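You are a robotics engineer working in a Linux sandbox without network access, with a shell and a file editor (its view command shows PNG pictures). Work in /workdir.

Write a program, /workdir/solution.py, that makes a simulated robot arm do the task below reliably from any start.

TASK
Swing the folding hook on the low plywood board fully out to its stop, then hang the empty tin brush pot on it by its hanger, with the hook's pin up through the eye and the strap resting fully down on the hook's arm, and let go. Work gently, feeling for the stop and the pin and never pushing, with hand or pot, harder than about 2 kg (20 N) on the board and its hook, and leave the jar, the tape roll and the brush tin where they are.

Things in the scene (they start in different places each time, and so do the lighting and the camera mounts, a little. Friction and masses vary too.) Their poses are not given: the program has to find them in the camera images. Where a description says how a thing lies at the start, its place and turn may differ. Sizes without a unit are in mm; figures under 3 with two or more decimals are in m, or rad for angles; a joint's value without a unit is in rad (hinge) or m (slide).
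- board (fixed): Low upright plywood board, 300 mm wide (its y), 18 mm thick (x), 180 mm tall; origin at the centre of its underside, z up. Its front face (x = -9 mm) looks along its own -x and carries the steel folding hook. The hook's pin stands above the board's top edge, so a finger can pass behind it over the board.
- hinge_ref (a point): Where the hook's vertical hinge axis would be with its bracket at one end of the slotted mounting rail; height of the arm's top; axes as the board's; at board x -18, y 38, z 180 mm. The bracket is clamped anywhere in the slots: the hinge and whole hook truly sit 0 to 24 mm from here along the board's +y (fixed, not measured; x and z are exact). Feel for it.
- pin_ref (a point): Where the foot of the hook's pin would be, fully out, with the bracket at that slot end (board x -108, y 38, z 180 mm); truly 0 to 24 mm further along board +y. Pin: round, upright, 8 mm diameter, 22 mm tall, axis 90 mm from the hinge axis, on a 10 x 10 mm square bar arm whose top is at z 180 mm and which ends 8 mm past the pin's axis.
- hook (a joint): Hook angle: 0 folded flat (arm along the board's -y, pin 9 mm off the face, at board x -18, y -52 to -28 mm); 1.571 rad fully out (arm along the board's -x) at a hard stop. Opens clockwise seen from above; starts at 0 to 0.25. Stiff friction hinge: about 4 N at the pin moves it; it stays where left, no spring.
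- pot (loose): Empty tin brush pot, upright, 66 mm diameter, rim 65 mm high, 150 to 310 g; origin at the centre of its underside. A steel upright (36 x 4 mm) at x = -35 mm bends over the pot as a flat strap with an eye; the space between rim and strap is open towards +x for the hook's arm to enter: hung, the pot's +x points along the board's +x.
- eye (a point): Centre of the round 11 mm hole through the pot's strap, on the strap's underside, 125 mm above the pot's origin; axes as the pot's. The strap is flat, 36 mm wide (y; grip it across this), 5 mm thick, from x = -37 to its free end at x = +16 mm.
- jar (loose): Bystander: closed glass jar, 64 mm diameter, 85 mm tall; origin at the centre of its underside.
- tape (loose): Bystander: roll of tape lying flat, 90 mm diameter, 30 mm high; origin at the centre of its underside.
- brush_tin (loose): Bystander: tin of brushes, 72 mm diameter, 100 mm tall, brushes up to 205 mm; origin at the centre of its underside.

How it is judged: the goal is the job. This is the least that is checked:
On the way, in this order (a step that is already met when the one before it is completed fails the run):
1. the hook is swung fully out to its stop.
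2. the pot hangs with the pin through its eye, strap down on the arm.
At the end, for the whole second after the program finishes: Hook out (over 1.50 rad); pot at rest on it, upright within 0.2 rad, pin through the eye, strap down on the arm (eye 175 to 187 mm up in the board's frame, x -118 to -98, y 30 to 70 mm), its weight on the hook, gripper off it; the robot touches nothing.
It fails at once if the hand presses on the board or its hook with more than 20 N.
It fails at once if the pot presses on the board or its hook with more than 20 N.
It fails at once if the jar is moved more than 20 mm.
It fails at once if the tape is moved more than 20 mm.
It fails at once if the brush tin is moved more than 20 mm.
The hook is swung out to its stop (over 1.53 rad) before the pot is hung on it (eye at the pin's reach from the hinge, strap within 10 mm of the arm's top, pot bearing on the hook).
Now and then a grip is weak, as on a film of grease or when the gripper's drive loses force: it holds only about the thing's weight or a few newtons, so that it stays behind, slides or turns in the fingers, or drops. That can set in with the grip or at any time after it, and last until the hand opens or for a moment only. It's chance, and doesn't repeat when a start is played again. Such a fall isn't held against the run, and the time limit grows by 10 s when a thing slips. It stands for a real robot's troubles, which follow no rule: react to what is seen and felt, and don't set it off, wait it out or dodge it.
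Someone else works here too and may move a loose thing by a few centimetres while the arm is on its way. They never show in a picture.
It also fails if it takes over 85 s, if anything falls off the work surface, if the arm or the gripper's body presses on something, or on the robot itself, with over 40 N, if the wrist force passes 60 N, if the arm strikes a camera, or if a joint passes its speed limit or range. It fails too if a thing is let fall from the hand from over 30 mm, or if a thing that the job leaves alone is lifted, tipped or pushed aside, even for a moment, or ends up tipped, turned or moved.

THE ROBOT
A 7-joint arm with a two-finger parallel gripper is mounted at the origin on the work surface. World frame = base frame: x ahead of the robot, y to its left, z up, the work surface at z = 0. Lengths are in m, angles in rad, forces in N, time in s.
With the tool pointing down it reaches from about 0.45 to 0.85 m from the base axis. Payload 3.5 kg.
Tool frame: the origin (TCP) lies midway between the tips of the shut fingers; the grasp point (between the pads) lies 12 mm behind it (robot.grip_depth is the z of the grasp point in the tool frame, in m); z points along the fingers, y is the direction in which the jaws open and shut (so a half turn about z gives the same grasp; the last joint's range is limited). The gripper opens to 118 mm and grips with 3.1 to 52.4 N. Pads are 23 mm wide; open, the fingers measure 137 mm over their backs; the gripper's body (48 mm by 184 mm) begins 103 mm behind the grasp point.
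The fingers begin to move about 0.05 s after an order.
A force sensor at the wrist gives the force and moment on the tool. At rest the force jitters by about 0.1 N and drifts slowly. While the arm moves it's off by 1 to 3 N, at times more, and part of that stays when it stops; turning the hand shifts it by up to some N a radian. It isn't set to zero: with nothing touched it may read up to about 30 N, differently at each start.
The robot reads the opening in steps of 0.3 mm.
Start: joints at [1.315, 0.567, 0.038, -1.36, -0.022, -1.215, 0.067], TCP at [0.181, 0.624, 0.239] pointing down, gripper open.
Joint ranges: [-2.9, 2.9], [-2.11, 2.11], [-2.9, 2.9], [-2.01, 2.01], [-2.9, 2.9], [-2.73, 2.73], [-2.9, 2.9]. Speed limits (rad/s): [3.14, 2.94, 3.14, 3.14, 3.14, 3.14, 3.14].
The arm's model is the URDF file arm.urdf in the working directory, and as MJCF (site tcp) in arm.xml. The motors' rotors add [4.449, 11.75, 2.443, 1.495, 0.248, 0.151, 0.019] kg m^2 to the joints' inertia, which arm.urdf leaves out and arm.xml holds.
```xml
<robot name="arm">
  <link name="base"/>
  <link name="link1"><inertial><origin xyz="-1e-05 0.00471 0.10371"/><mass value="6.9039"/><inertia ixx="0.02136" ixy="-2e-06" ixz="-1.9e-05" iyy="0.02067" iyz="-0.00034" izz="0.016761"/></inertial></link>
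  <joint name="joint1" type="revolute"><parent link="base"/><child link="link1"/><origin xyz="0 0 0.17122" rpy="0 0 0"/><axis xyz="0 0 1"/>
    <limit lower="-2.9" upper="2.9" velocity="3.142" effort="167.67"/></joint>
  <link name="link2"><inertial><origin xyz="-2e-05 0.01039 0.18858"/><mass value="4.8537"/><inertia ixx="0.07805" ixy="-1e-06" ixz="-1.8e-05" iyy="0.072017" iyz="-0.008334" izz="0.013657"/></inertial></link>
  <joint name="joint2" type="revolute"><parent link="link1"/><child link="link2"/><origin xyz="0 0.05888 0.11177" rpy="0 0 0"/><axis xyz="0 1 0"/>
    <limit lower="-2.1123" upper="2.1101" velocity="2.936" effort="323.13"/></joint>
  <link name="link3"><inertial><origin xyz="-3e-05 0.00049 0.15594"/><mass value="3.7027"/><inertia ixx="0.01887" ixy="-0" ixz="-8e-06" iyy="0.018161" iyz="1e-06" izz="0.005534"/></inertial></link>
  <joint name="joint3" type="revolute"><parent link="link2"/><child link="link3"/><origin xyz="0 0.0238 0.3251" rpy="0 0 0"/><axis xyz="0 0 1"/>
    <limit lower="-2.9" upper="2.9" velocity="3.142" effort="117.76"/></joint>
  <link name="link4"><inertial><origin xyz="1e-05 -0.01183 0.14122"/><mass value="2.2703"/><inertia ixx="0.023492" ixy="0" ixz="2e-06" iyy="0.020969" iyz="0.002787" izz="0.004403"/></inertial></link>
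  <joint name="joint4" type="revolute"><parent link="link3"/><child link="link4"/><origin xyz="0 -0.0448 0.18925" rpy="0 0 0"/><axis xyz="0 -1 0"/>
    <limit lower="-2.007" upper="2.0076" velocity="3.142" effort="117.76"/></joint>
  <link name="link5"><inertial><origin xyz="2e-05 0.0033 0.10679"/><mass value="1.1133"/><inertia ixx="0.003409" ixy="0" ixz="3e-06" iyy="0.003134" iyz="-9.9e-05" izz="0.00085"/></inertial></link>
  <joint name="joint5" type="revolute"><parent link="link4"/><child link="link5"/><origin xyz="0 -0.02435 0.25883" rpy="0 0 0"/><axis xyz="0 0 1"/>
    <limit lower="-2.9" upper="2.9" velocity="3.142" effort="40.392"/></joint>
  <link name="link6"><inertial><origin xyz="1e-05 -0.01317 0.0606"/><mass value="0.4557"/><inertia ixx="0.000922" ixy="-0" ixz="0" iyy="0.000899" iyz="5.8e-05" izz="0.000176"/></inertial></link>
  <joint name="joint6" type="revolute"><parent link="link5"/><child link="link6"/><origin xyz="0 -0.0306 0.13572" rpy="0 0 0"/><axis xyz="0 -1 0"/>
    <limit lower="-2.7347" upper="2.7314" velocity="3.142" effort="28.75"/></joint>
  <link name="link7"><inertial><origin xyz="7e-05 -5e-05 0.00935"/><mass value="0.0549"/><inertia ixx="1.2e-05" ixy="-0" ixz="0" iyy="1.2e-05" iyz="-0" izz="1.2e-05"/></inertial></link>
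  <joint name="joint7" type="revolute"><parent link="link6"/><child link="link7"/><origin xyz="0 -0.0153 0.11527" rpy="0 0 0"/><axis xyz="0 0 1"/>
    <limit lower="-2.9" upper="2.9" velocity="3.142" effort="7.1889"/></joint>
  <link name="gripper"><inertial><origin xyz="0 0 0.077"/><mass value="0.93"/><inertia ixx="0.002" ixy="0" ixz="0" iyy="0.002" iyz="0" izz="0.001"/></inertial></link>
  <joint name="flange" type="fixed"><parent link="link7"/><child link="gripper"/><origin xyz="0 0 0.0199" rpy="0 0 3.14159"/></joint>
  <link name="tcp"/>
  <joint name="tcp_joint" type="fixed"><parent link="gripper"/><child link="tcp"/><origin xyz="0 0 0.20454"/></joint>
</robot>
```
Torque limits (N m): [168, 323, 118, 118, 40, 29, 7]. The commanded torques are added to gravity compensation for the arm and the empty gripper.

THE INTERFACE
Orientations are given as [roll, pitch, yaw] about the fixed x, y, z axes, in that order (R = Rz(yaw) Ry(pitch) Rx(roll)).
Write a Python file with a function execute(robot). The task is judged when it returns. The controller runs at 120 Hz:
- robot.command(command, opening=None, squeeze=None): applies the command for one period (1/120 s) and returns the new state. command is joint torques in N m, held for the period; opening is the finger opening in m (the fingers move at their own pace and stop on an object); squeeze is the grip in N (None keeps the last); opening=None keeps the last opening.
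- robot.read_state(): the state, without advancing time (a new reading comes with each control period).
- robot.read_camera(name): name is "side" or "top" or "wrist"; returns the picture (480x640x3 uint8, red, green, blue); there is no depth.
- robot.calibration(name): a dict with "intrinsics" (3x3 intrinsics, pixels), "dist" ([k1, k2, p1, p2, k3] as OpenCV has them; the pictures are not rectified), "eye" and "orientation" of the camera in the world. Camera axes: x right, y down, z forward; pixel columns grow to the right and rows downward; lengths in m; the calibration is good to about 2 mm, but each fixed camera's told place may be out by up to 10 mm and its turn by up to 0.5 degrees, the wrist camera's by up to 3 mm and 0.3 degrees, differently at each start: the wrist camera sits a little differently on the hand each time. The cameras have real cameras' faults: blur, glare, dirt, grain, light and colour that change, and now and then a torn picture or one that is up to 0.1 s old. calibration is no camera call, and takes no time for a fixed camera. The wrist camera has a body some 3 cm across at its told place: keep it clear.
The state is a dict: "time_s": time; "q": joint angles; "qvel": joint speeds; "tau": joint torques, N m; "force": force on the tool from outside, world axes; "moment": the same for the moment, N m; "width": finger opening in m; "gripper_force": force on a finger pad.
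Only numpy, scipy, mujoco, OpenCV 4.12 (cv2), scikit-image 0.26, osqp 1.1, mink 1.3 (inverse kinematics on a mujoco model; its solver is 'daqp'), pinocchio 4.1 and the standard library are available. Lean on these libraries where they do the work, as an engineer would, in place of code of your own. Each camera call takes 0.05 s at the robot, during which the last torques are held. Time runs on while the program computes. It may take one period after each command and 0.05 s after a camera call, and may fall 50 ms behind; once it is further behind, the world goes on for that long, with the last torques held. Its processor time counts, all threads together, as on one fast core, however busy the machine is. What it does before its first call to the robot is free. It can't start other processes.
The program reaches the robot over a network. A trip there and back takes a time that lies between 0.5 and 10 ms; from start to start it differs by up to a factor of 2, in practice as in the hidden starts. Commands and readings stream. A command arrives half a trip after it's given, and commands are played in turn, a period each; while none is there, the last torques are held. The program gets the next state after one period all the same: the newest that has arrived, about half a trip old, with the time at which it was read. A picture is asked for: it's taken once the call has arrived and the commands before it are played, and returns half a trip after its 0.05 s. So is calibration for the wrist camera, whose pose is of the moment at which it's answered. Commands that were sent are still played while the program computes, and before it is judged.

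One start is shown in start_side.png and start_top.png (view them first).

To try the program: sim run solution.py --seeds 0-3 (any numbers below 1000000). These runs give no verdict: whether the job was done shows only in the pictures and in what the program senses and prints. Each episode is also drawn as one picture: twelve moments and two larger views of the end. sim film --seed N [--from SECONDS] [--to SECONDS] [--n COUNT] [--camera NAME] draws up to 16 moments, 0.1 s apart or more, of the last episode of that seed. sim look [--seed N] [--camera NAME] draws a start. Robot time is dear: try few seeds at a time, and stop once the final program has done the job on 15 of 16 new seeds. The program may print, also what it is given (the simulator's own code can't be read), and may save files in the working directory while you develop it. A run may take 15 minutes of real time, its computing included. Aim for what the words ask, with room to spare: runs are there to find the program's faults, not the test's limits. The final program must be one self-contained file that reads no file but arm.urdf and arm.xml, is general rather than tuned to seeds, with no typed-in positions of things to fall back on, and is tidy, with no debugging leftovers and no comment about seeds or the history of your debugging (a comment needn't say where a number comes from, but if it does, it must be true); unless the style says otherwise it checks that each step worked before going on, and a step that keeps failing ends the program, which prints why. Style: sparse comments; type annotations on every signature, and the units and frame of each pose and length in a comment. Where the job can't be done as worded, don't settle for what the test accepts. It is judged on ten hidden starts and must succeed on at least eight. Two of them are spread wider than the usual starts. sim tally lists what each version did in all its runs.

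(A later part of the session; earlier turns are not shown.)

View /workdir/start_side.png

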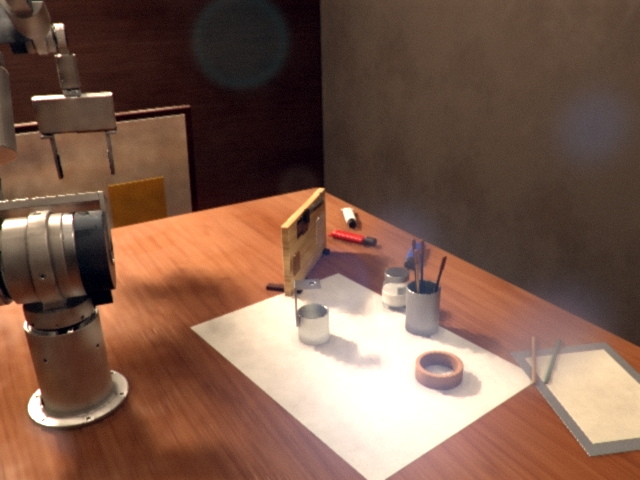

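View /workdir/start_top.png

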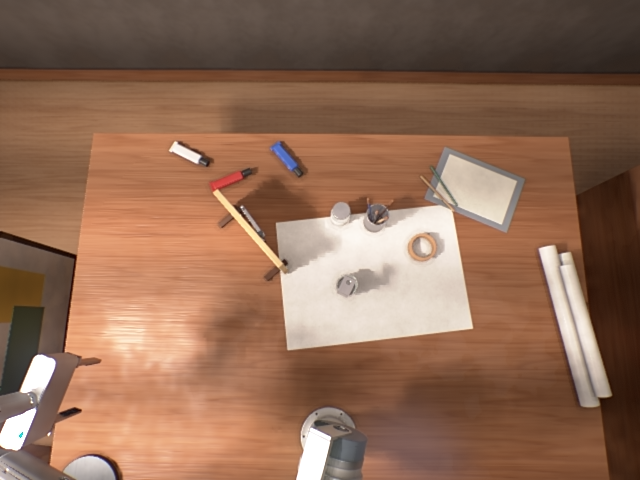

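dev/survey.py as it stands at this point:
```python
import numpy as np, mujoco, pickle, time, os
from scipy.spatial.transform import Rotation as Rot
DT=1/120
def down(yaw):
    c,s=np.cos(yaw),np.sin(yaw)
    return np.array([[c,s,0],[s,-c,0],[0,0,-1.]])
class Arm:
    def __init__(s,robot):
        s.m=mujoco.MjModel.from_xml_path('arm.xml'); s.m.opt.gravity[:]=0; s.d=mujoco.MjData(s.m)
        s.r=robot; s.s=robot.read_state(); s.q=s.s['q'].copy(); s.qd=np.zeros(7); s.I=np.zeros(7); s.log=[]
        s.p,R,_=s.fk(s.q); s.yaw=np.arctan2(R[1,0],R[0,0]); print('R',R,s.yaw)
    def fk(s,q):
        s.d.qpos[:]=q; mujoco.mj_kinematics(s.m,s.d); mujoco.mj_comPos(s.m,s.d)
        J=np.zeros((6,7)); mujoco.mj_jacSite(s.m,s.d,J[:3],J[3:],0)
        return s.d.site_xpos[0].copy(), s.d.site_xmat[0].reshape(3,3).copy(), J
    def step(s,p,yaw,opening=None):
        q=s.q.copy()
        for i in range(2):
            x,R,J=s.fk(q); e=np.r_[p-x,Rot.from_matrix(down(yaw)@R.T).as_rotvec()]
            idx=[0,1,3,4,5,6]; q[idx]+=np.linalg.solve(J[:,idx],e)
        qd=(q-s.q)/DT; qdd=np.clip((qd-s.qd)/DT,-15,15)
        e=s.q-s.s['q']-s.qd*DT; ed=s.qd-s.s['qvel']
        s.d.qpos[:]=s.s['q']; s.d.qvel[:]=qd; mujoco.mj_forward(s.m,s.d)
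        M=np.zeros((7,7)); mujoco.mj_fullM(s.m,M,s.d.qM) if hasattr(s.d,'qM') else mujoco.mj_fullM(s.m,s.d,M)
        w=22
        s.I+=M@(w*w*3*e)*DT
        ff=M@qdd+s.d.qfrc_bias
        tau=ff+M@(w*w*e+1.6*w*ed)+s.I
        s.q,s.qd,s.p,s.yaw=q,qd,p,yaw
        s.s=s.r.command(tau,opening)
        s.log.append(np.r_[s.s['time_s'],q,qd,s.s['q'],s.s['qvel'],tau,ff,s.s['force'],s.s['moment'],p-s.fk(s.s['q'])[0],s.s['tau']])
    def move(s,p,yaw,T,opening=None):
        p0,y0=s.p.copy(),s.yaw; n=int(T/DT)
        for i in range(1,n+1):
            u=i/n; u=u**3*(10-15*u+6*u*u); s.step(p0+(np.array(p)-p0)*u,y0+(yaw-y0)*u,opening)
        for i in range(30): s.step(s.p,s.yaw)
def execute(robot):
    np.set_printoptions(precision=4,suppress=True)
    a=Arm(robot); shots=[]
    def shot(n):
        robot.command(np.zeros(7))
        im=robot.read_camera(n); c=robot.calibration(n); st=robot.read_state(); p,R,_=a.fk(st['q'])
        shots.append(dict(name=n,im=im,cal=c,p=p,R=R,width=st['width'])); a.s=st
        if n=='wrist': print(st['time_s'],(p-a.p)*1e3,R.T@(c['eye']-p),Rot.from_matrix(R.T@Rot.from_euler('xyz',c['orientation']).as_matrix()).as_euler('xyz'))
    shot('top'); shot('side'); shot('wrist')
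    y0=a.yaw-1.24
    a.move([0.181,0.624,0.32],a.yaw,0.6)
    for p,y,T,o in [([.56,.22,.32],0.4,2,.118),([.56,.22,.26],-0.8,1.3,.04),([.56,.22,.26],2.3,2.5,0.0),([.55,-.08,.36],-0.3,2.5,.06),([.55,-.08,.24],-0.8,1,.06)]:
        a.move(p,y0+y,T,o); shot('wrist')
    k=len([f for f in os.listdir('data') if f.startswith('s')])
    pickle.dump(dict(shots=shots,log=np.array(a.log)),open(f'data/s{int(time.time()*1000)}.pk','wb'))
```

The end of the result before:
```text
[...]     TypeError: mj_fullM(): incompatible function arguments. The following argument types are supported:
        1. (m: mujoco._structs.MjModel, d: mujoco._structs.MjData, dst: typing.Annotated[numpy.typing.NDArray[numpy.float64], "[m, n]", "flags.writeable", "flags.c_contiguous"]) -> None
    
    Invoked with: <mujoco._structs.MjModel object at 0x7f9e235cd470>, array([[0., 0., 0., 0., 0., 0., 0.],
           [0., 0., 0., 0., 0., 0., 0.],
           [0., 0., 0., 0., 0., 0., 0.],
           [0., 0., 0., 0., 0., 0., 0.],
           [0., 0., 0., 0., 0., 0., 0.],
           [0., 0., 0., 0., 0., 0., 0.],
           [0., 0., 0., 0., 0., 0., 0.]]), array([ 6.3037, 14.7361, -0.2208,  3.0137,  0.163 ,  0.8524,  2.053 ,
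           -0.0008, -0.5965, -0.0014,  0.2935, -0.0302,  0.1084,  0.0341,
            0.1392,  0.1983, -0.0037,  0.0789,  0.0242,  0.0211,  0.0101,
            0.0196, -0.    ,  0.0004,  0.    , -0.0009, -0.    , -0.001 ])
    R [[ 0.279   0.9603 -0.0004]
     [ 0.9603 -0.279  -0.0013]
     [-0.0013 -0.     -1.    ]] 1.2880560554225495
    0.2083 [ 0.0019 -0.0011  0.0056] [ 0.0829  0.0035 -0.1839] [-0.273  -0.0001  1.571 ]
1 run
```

```bash
cd /workdir; sed -i "s/mujoco.mj_fullM(s.m,M,s.d.qM) if hasattr(s.d,'qM') else //; s/y0=a.yaw-1.24/y0=0/" dev/survey.py; sim run dev/survey.py --seeds 1; ls data
cat > dev/show.py <<'E'
import pickle,sys,glob,cv2,numpy as np
D=pickle.load(open(sorted(glob.glob('data/s*.pk'))[int(sys.argv[1])],'rb'))
ims=[s['im'][...,::-1] for s in D['shots'][2:]]
cv2.imwrite('m.png',np.vstack([np.hstack(ims[:3]),np.hstack(ims[3:6])]))
E
python dev/show.py 0
```

View /workdir/m.png

```text
seed 1: ran (13.32 s)
  peaks (forces smoothed over 0.04 s; joint_speed as a share of its limit): {'wrist_N': 4.09, 'joint_speed': 0.76}
  printed:
    R [[ 0.279   0.9603 -0.0004]
     [ 0.9603 -0.279  -0.0013]
     [-0.0013 -0.     -1.    ]] 1.2880560554225495
    0.2083 [ 0.0019 -0.0011  0.0056] [ 0.0829  0.0035 -0.1839] [-0.273  -0.0001  1.571 ]
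    3.3917 [ 0.5243  0.2356 -0.1206] [ 0.0829  0.0035 -0.1839] [-0.273  -0.0001  1.571 ]
    5.025 [-0.3908  0.7431 -0.2066] [ 0.0829  0.0035 -0.1839] [-0.273  -0.0001  1.571 ]
    7.8583 [ 0.0457  0.075  -0.0316] [ 0.0829  0.0035 -0.1839] [-0.273  -0.0001  1.571 ]
    10.6917 [-0.3107 -0.5312  0.6939] [ 0.0829  0.0035 -0.1839] [-0.273  -0.0001  1.571 ]
    12.0167 [ 0.2193  0.8748 -0.3847] [ 0.0829  0.0035 -0.1839] [-0.273  -0.0001  1.571 ]
seed 1 drawn, picture: /workdir/pics/film_3_1.png
1 run
s1799215844932.pk
```

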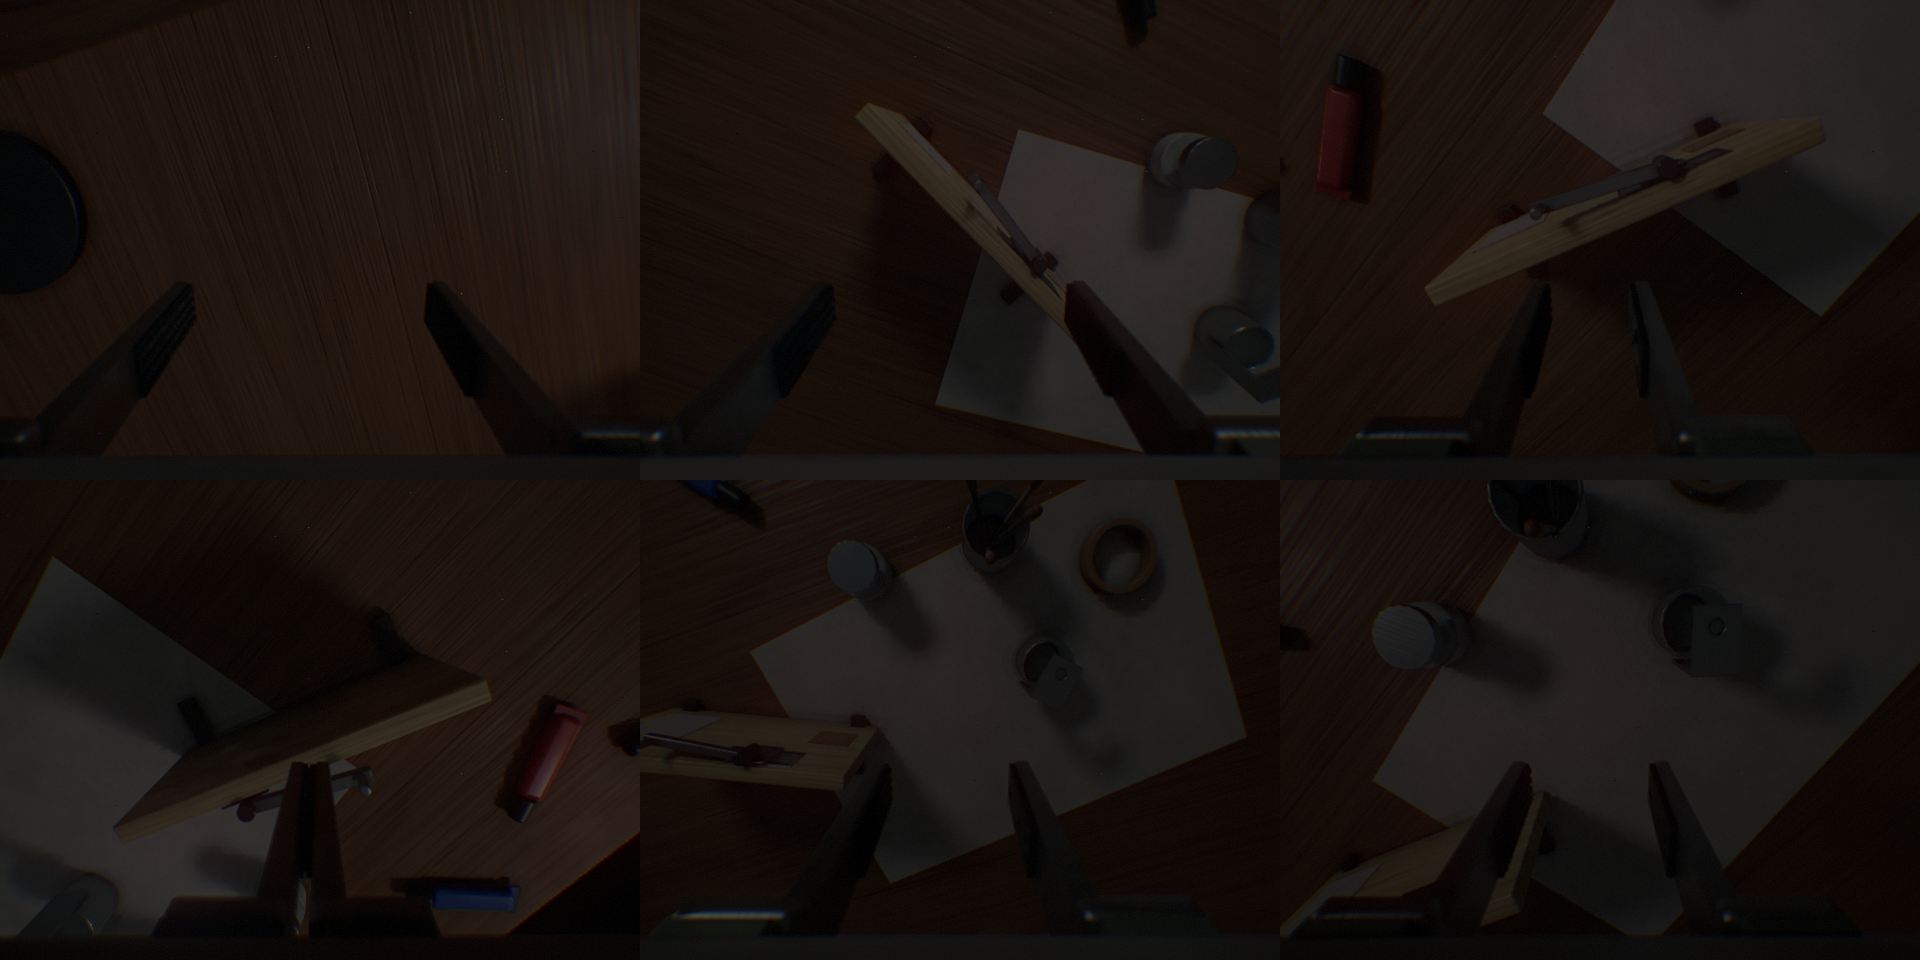

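```bash
cd /workdir; sim run dev/survey.py --seeds 2,5,6,9,11,12 | grep -E "seed|^    0.2"; ls data
cat > dev/show.py <<'E'
import pickle,sys,glob,cv2,numpy as np
F=sorted(glob.glob('data/s*.pk')); rows=[]
for k in sys.argv[1:]:
    D=pickle.load(open(F[int(k)],'rb'))
    ims=[D['shots'][i]['im'][...,::-1] for i in (4,5,7)]
    print([np.percentile(i,[5,50,99]) for i in ims])
    rows.append(np.hstack([np.clip(i*(250/np.percentile(i,99)),0,255) for i in ims]))
cv2.imwrite('m.png',np.vstack(rows))
E
python dev/show.py 0 1 2; cp m.png m2.png; python dev/show.py 3 4 5
cat > dev/fric.py <<'E'
import pickle,glob,numpy as np
np.set_printoptions(precision=3,suppress=True,linewidth=150)
for f in sorted(glob.glob('data/s*.pk')):
    L=pickle.load(open(f,'rb'))['log']
    t=L[:,0];q,qd,qm,qv,tau,ff=[L[:,1+7*i:8+7*i] for i in range(6)]
    out=[]
    for j in range(7):
        m=abs(qd[:,j])>0.03
        if m.sum()<10: out.append([0,0,0,0]);continue
        A=np.c_[np.sign(qd[m,j]),qd[m,j],np.ones(m.sum()),ff[m,j]]
        out.append(np.linalg.lstsq(A,(tau-ff)[m,j],rcond=None)[0])
    print(np.array(out).T, 'err',abs(L[:,49:52]).max(0)*1e3,'F',L[:,43:46].std(0), 'qnoise',np.diff(qm[:,2]).std())
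E
python dev/fric.py
```

View /workdir/m2.png

View /workdir/m.png

```text
seed 2: ran (13.28 s)
    0.2083 [ 0.0103 -0.0038  0.0057] [ 0.0829  0.0035 -0.1839] [-0.2731 -0.0001  1.571 ]
seed 5: ran (13.35 s)
    0.2333 [0.0023 0.0051 0.0008] [ 0.0829  0.0035 -0.1839] [-0.273  -0.0001  1.571 ]
seed 6: ran (13.31 s)
    0.225 [-0.0028  0.0004  0.0063] [ 0.0829  0.0035 -0.1839] [-0.273  -0.0001  1.571 ]
seed 9: ran (13.27 s)
    0.2083 [ 0.0055 -0.0083 -0.0075] [ 0.0829  0.0035 -0.1839] [-0.273  -0.0001  1.571 ]
seed 11: ran (13.29 s)
    0.2167 [0.0054 0.0042 0.0079] [ 0.0829  0.0035 -0.1839] [-0.273  -0.0001  1.571 ]
seed 12: ran (13.32 s)
    0.2167 [ 0.0071 -0.0019  0.0004] [ 0.0829  0.0035 -0.1839] [-0.273  -0.0001  1.571 ]
seed 2 drawn, picture: /workdir/pics/film_9_2.png
seed 5 drawn, picture: /workdir/pics/film_9_5.png
seed 6 drawn, picture: /workdir/pics/film_9_6.png
seed 9 drawn, picture: /workdir/pics/film_9_9.png
seed 11 drawn, picture: /workdir/pics/film_9_11.png
seed 12 drawn, picture: /workdir/pics/film_9_12.png
s1799215844932.pk
s1799215901043.pk
s1799215901099.pk
s1799215901465.pk
s1799215903226.pk
s1799215933666.pk
s1799215933981.pk
[array([ 5., 18., 48.]), array([ 3., 19., 49.]), array([ 4., 18., 39.])]
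[array([ 3., 17., 42.]), array([ 3., 19., 46.]), array([ 2., 16., 36.])]
[array([ 66., 141., 242.]), array([ 61., 128., 210.]), array([ 44., 111., 168.])]
[array([ 56., 103., 185.]), array([ 62., 101., 178.]), array([ 51.,  97., 170.])]
[array([ 50., 104., 189.]), array([ 61., 103., 188.]), array([ 44.,  96., 161.])]
[array([ 55., 129., 230.]), array([ 51., 115., 204.]), array([ 37., 103., 183.])]
[[ 4.525 17.109  0.     6.131  0.     0.764  0.142]
 [ 7.911  9.242  0.    11.406  0.     3.683  0.525]
 [-4.525 -0.19   0.     0.048  0.    -0.149  0.068]
 [ 0.001 -0.046  0.    -0.324  0.    -1.715 -1.004]] err [6.423 4.346 7.177] F [2.266 1.255 0.637] qnoise 8.0750825249063e-06
[[ 4.522 17.112  0.     6.135  0.     0.764  0.143]
 [ 7.92   9.222  0.    11.395  0.     3.682  0.525]
 [-4.522 -0.194  0.     0.049  0.    -0.149  0.068]
 [ 0.001 -0.042  0.    -0.321  0.    -1.717 -1.003]] err [6.446 4.346 7.164] F [1.444 0.955 0.599] qnoise 8.493842010066373e-06
[[ 4.522 17.07   0.     6.14   0.     0.763  0.142]
 [ 7.923  9.504  0.    11.375  0.     3.683  0.525]
 [-4.522 -0.175  0.     0.047  0.    -0.149  0.068]
 [ 0.    -0.046  0.    -0.319  0.    -1.718 -1.004]] err [6.473 4.354 7.137] F [1.471 1.925 0.641] qnoise 8.208450794421858e-06
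[[ 4.524 17.115  0.     6.131  0.     0.765  0.143]
 [ 7.914  9.211  0.    11.407  0.     3.678  0.525]
 [-4.524 -0.189  0.     0.049  0.    -0.149  0.068]
 [ 0.001 -0.042  0.    -0.324  0.    -1.713 -1.004]] err [6.439 4.343 7.15 ] F [0.939 0.853 0.663] qnoise 8.208269521103108e-06
[[ 4.532 17.078  0.     6.134  0.     0.765  0.143]
 [ 7.884  9.479  0.    11.397  0.     3.68   0.525]
 [-4.532 -0.169  0.     0.049  0.    -0.149  0.068]
 [ 0.001 -0.044  0.    -0.324  0.    -1.71  -1.003]] err [6.436 4.338 7.171] F [1.251 1.239 0.633] qnoise 8.461174040638505e-06
[[ 4.51  17.095  0.     6.128  0.     0.765  0.143]
 [ 7.964  9.355  0.    11.416  0.     3.68   0.525]
 [-4.51  -0.182  0.     0.047  0.    -0.15   0.068]
 [-0.    -0.046  0.    -0.324  0.    -1.716 -1.003]] err [6.434 4.353 7.176] F [0.864 0.974 0.611] qnoise 8.101428082985971e-06
[[ 4.519 17.103  0.     6.131  0.     0.765  0.142]
 [ 7.93   9.303  0.    11.405  0.     3.678  0.525]
 [-4.519 -0.186  0.     0.049  0.    -0.149  0.068]
 [ 0.    -0.044  0.    -0.325  0.    -1.711 -1.004]] err [6.442 4.349 7.182] F [0.659 0.903 0.642] qnoise 8.236316801413902e-06
[ WARN:0@0.731] global loadsave.cpp:1063 imwrite_ Unsupported depth image for selected encoder is fallbacked to CV_8U.
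[ WARN:0@0.767] global loadsave.cpp:1063 imwrite_ Unsupported depth image for selected encoder is fallbacked to CV_8U.
```

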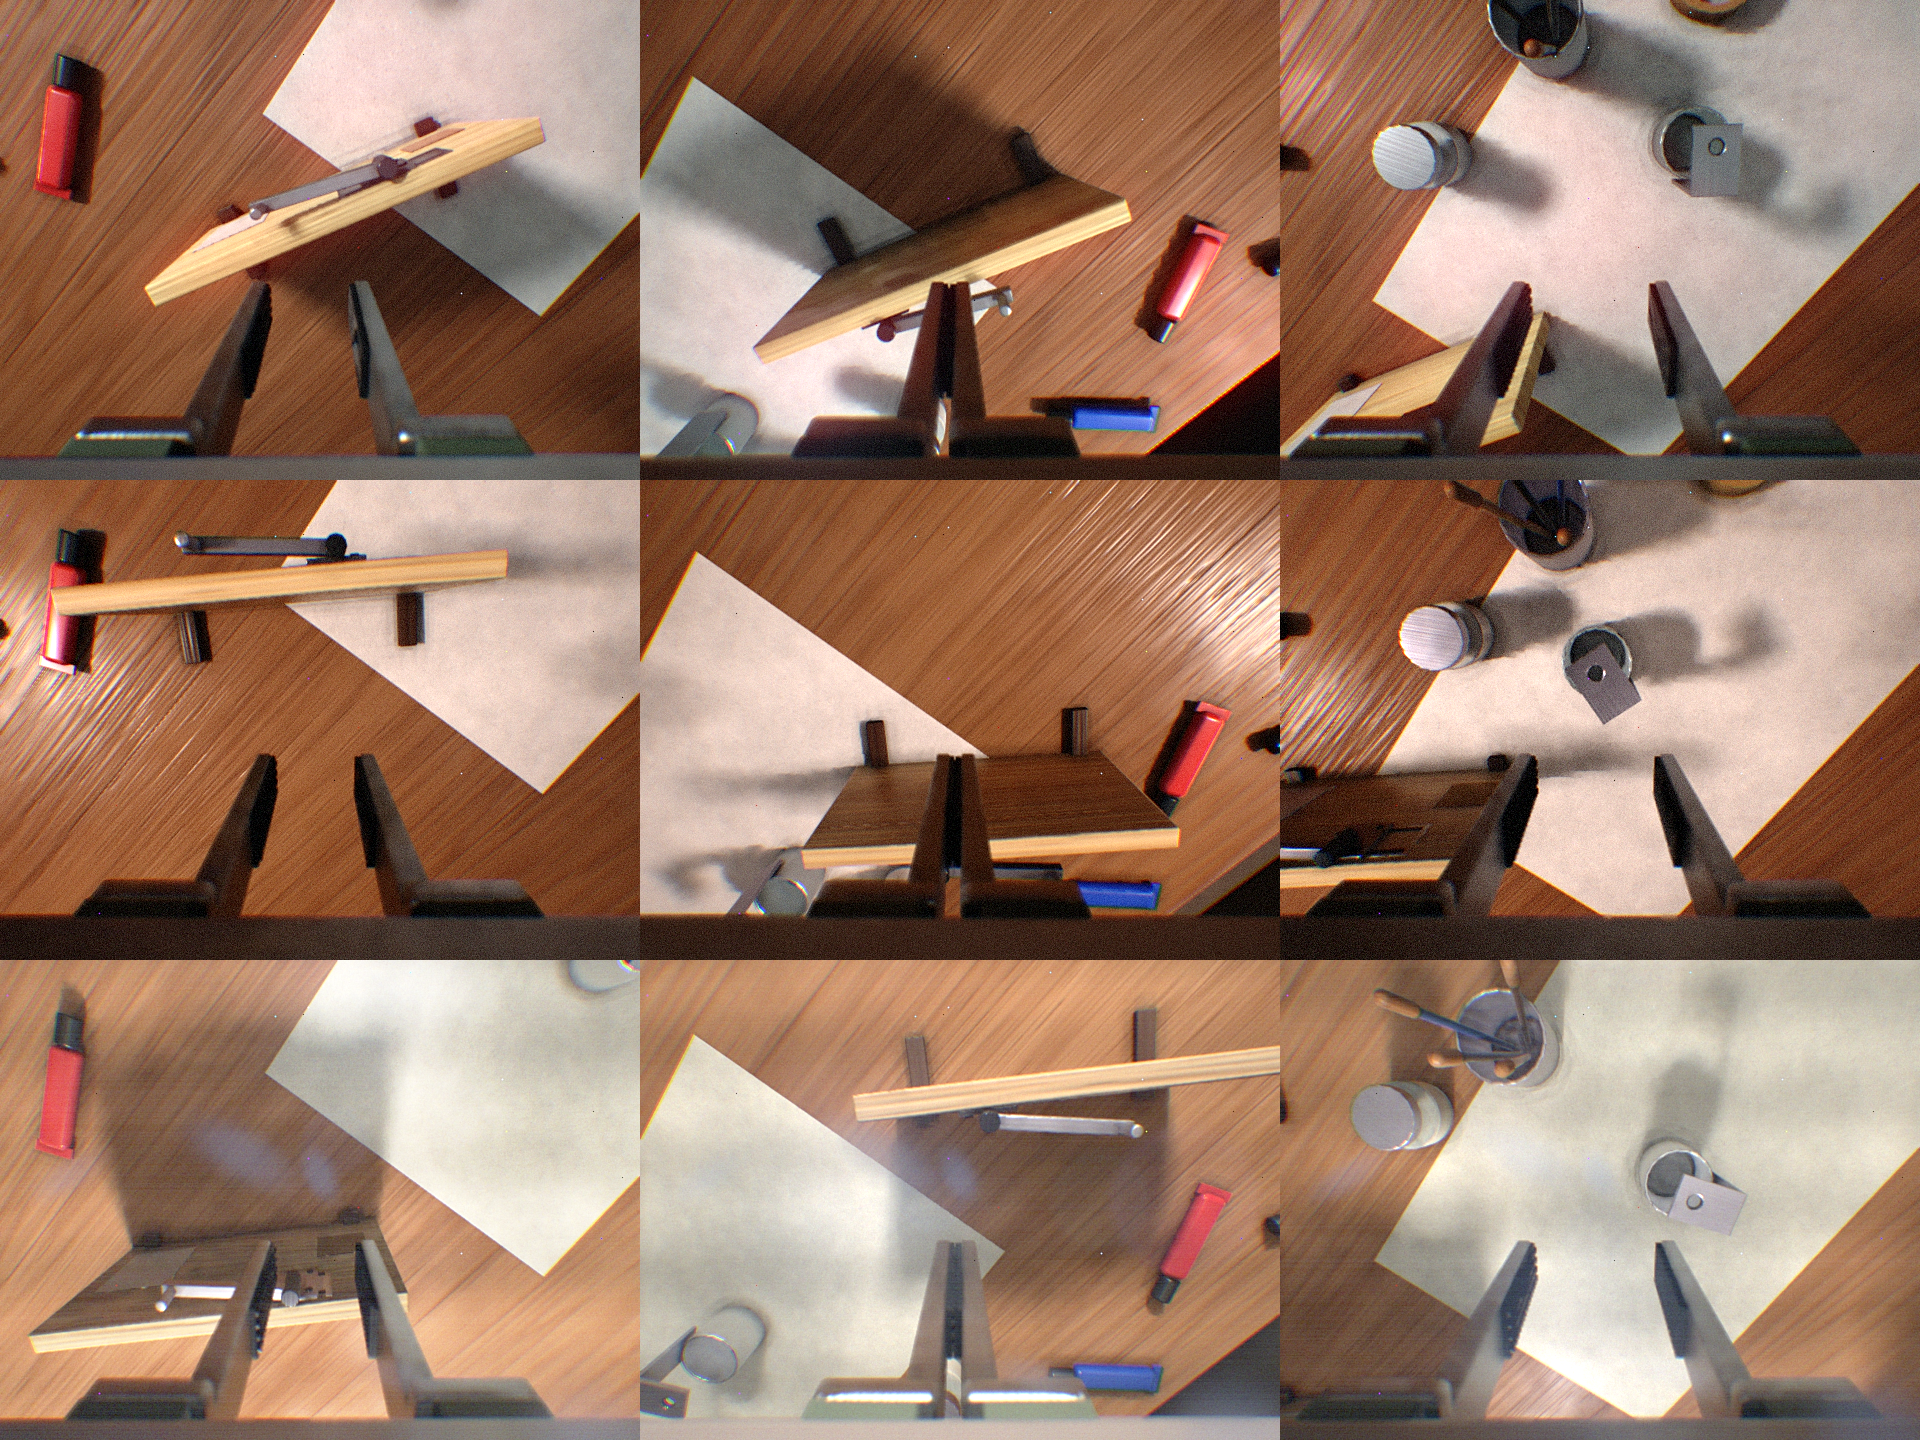

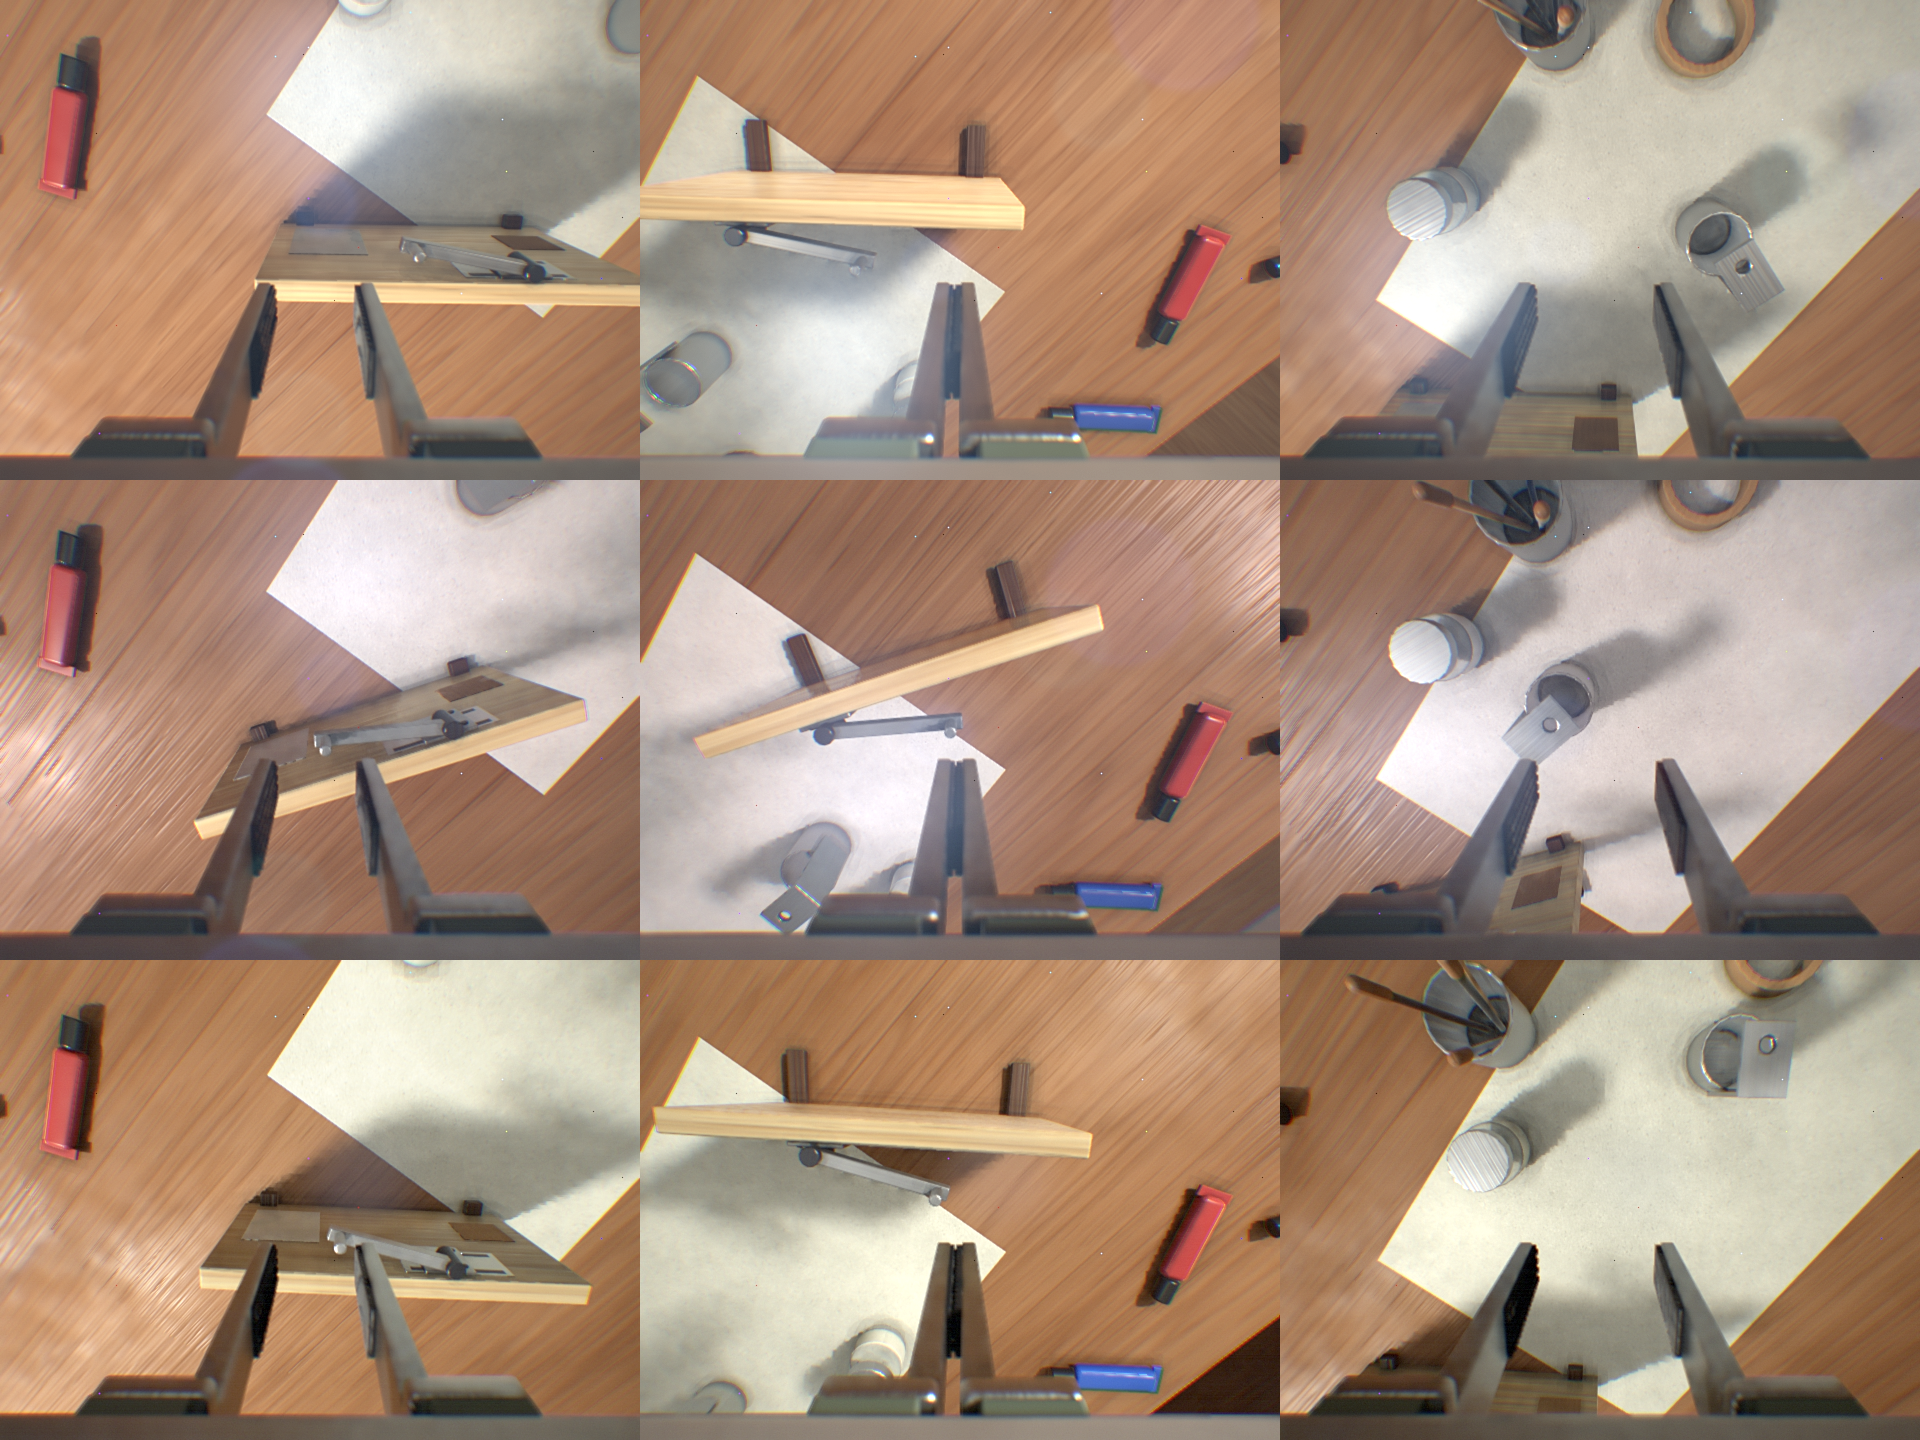

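```bash
cd /workdir; cat > dev/plot.py <<'E'
import cv2,numpy as np
COL=[(200,0,0),(0,150,0),(0,0,220),(0,0,0),(180,0,180),(0,160,200),(150,150,0)]
def plot(panels,fn='m.png',W=1500,H=170,cols=1,dots=False):
    ims=[]
    for name,x,Y in panels:
        Y=np.asarray(Y,float).reshape(len(x),-1); im=np.full((H,W,3),255,np.uint8)
        lo,hi=np.nanmin(Y),np.nanmax(Y)+1e-9; X=(x-x.min())/(np.ptp(x)+1e-9)*(W-70)+60
        for v in np.linspace(lo,hi,5):
            y=int(H-15-(v-lo)/(hi-lo)*(H-25)); cv2.line(im,(60,y),(W,y),(225,)*3); cv2.putText(im,'%.4g'%v,(0,y+4),0,.38,(0,0,0))
        for v in np.linspace(x.min(),x.max(),11):
            xx=int((v-x.min())/(np.ptp(x)+1e-9)*(W-70)+60); cv2.line(im,(xx,0),(xx,H-12),(225,)*3); cv2.putText(im,'%.3g'%v,(xx-20,H-2),0,.38,(0,0,0))
        for k in range(Y.shape[1]):
            P=np.c_[X,H-15-(Y[:,k]-lo)/(hi-lo)*(H-25)].astype(np.int32)
            if dots:
                for p in P: cv2.circle(im,tuple(map(int,p)),1,COL[k%7],-1)
            else: cv2.polylines(im,[P],False,COL[k%7])
        cv2.putText(im,name,(70,14),0,.5,(0,0,0)); ims.append(im)
    while len(ims)%cols: ims.append(ims[0]*0)
    cv2.imwrite(fn,np.vstack([np.hstack(ims[i:i+cols]) for i in range(0,len(ims),cols)]))
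E
cat > dev/fric.py <<'E'
import pickle,glob,numpy as np
from plot import plot
L=pickle.load(open(sorted(glob.glob('data/s*.pk'))[0],'rb'))['log']
t=L[:,0];q,qd,qm,qv,tau,ff=[L[:,1+7*i:8+7*i] for i in range(6)]
P=[]
for j in (0,1,3,5,6):
    P.append((f'j{j+1} tau-ff, taumeas',t,np.c_[(tau-ff)[:,j],L[:,52+j]-L[0,52+j]])); P.append(('qd',t,np.c_[qd[:,j],qv[:,j]]))
P+=[('err',t,L[:,49:52]*1e3),('F',t,L[:,43:46])]
plot(P,W=900,H=210,cols=2)
E
python dev/fric.py
```

View /workdir/m.png

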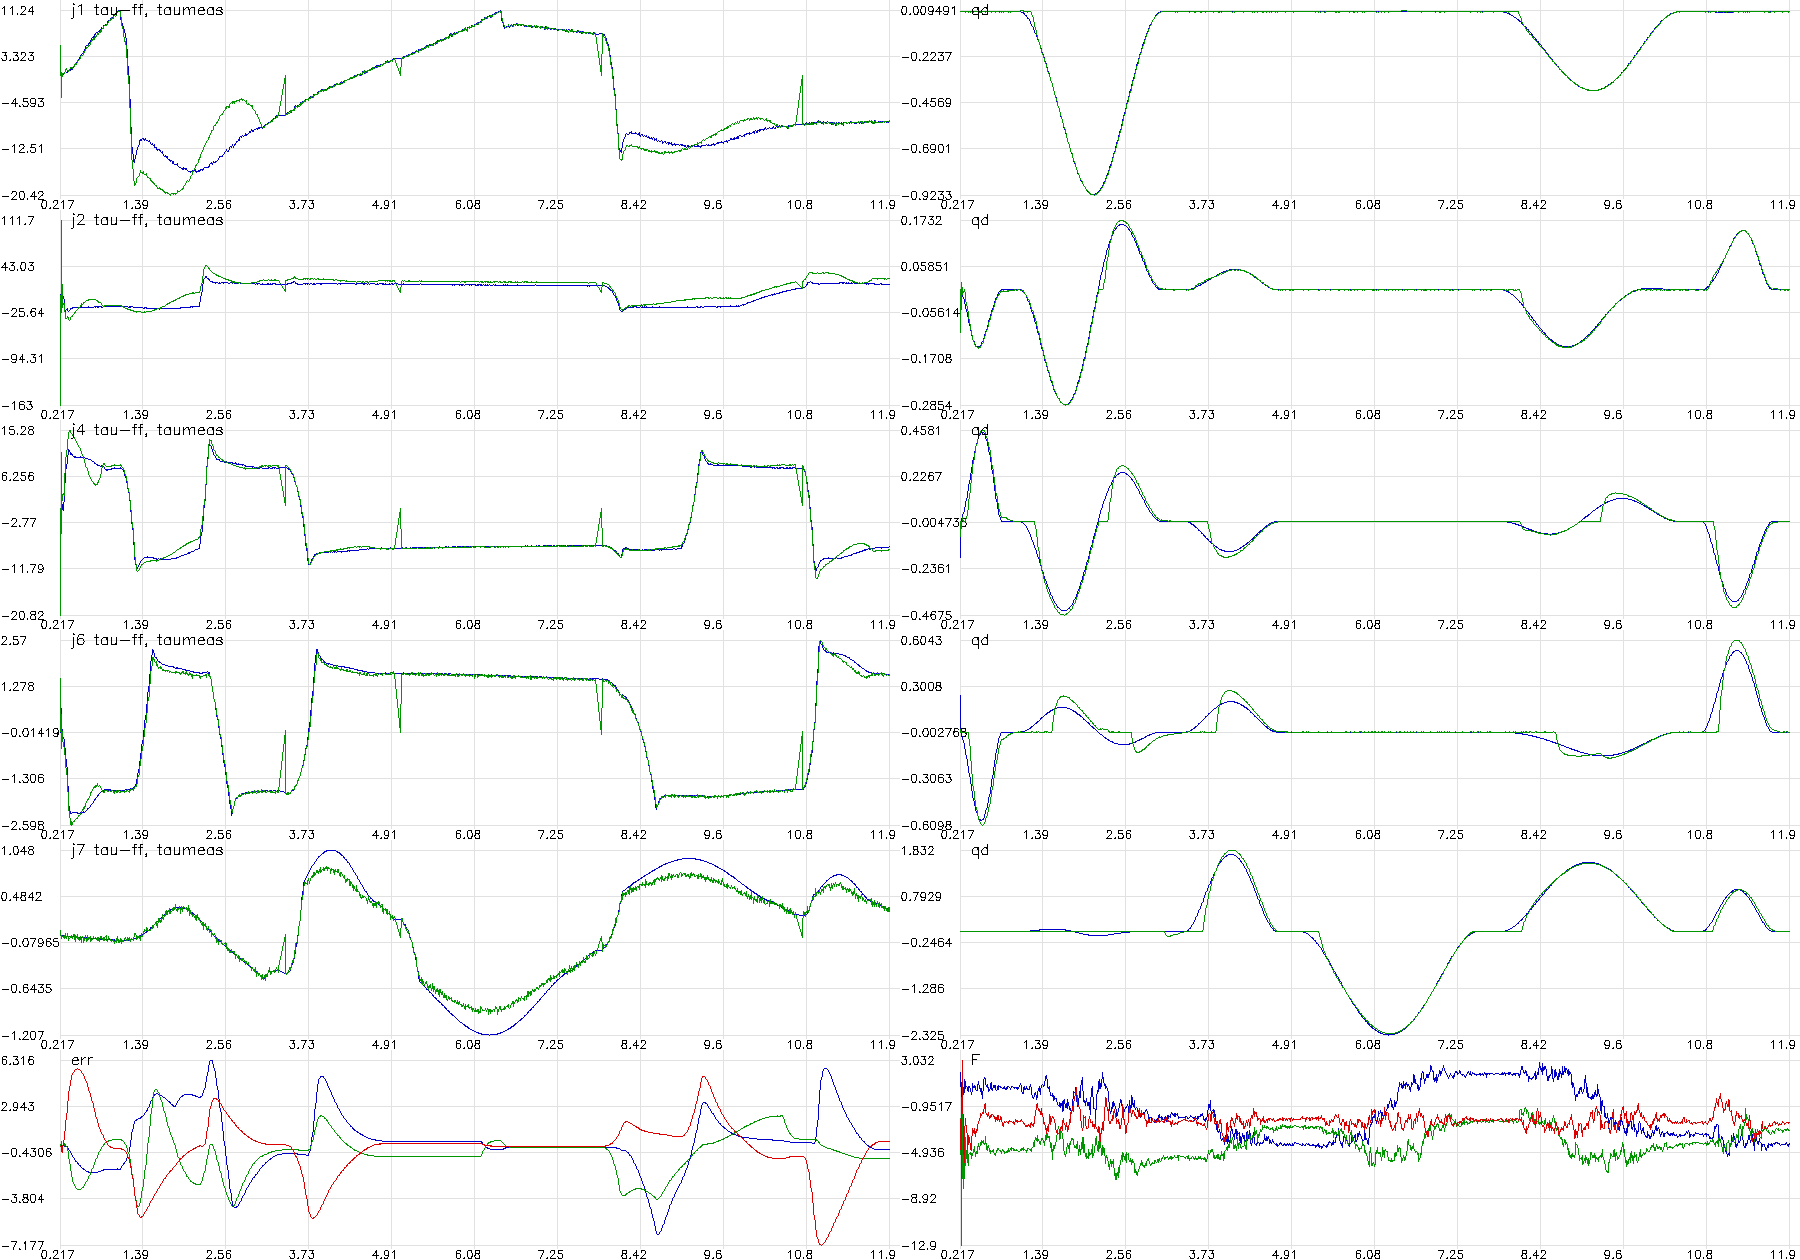

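```bash
cd /workdir; cat > dev/zoom.py <<'E'
import pickle,glob,cv2,numpy as np
F=sorted(glob.glob('data/s*.pk')); D=[pickle.load(open(f,'rb'))['shots'] for f in F]
def c(k,i,x,y,w=100,h=60):
    im=D[k][i]['im'][...,::-1]; im=np.clip(im*(250/np.percentile(im,99)),0,255).astype(np.uint8)
    return cv2.resize(im[y-h:y+h,x-w:x+w],None,fx=4,fy=4,interpolation=cv2.INTER_CUBIC)
cv2.imwrite('m.png',np.vstack([np.hstack([c(4,4,400,250),c(4,5,255,250)]),np.hstack([c(3,7,450,255),c(5,7,450,100)]),np.hstack([c(4,1,280,250),c(4,7,130,150)])]))
E
python dev/zoom.py
```

View /workdir/m.png

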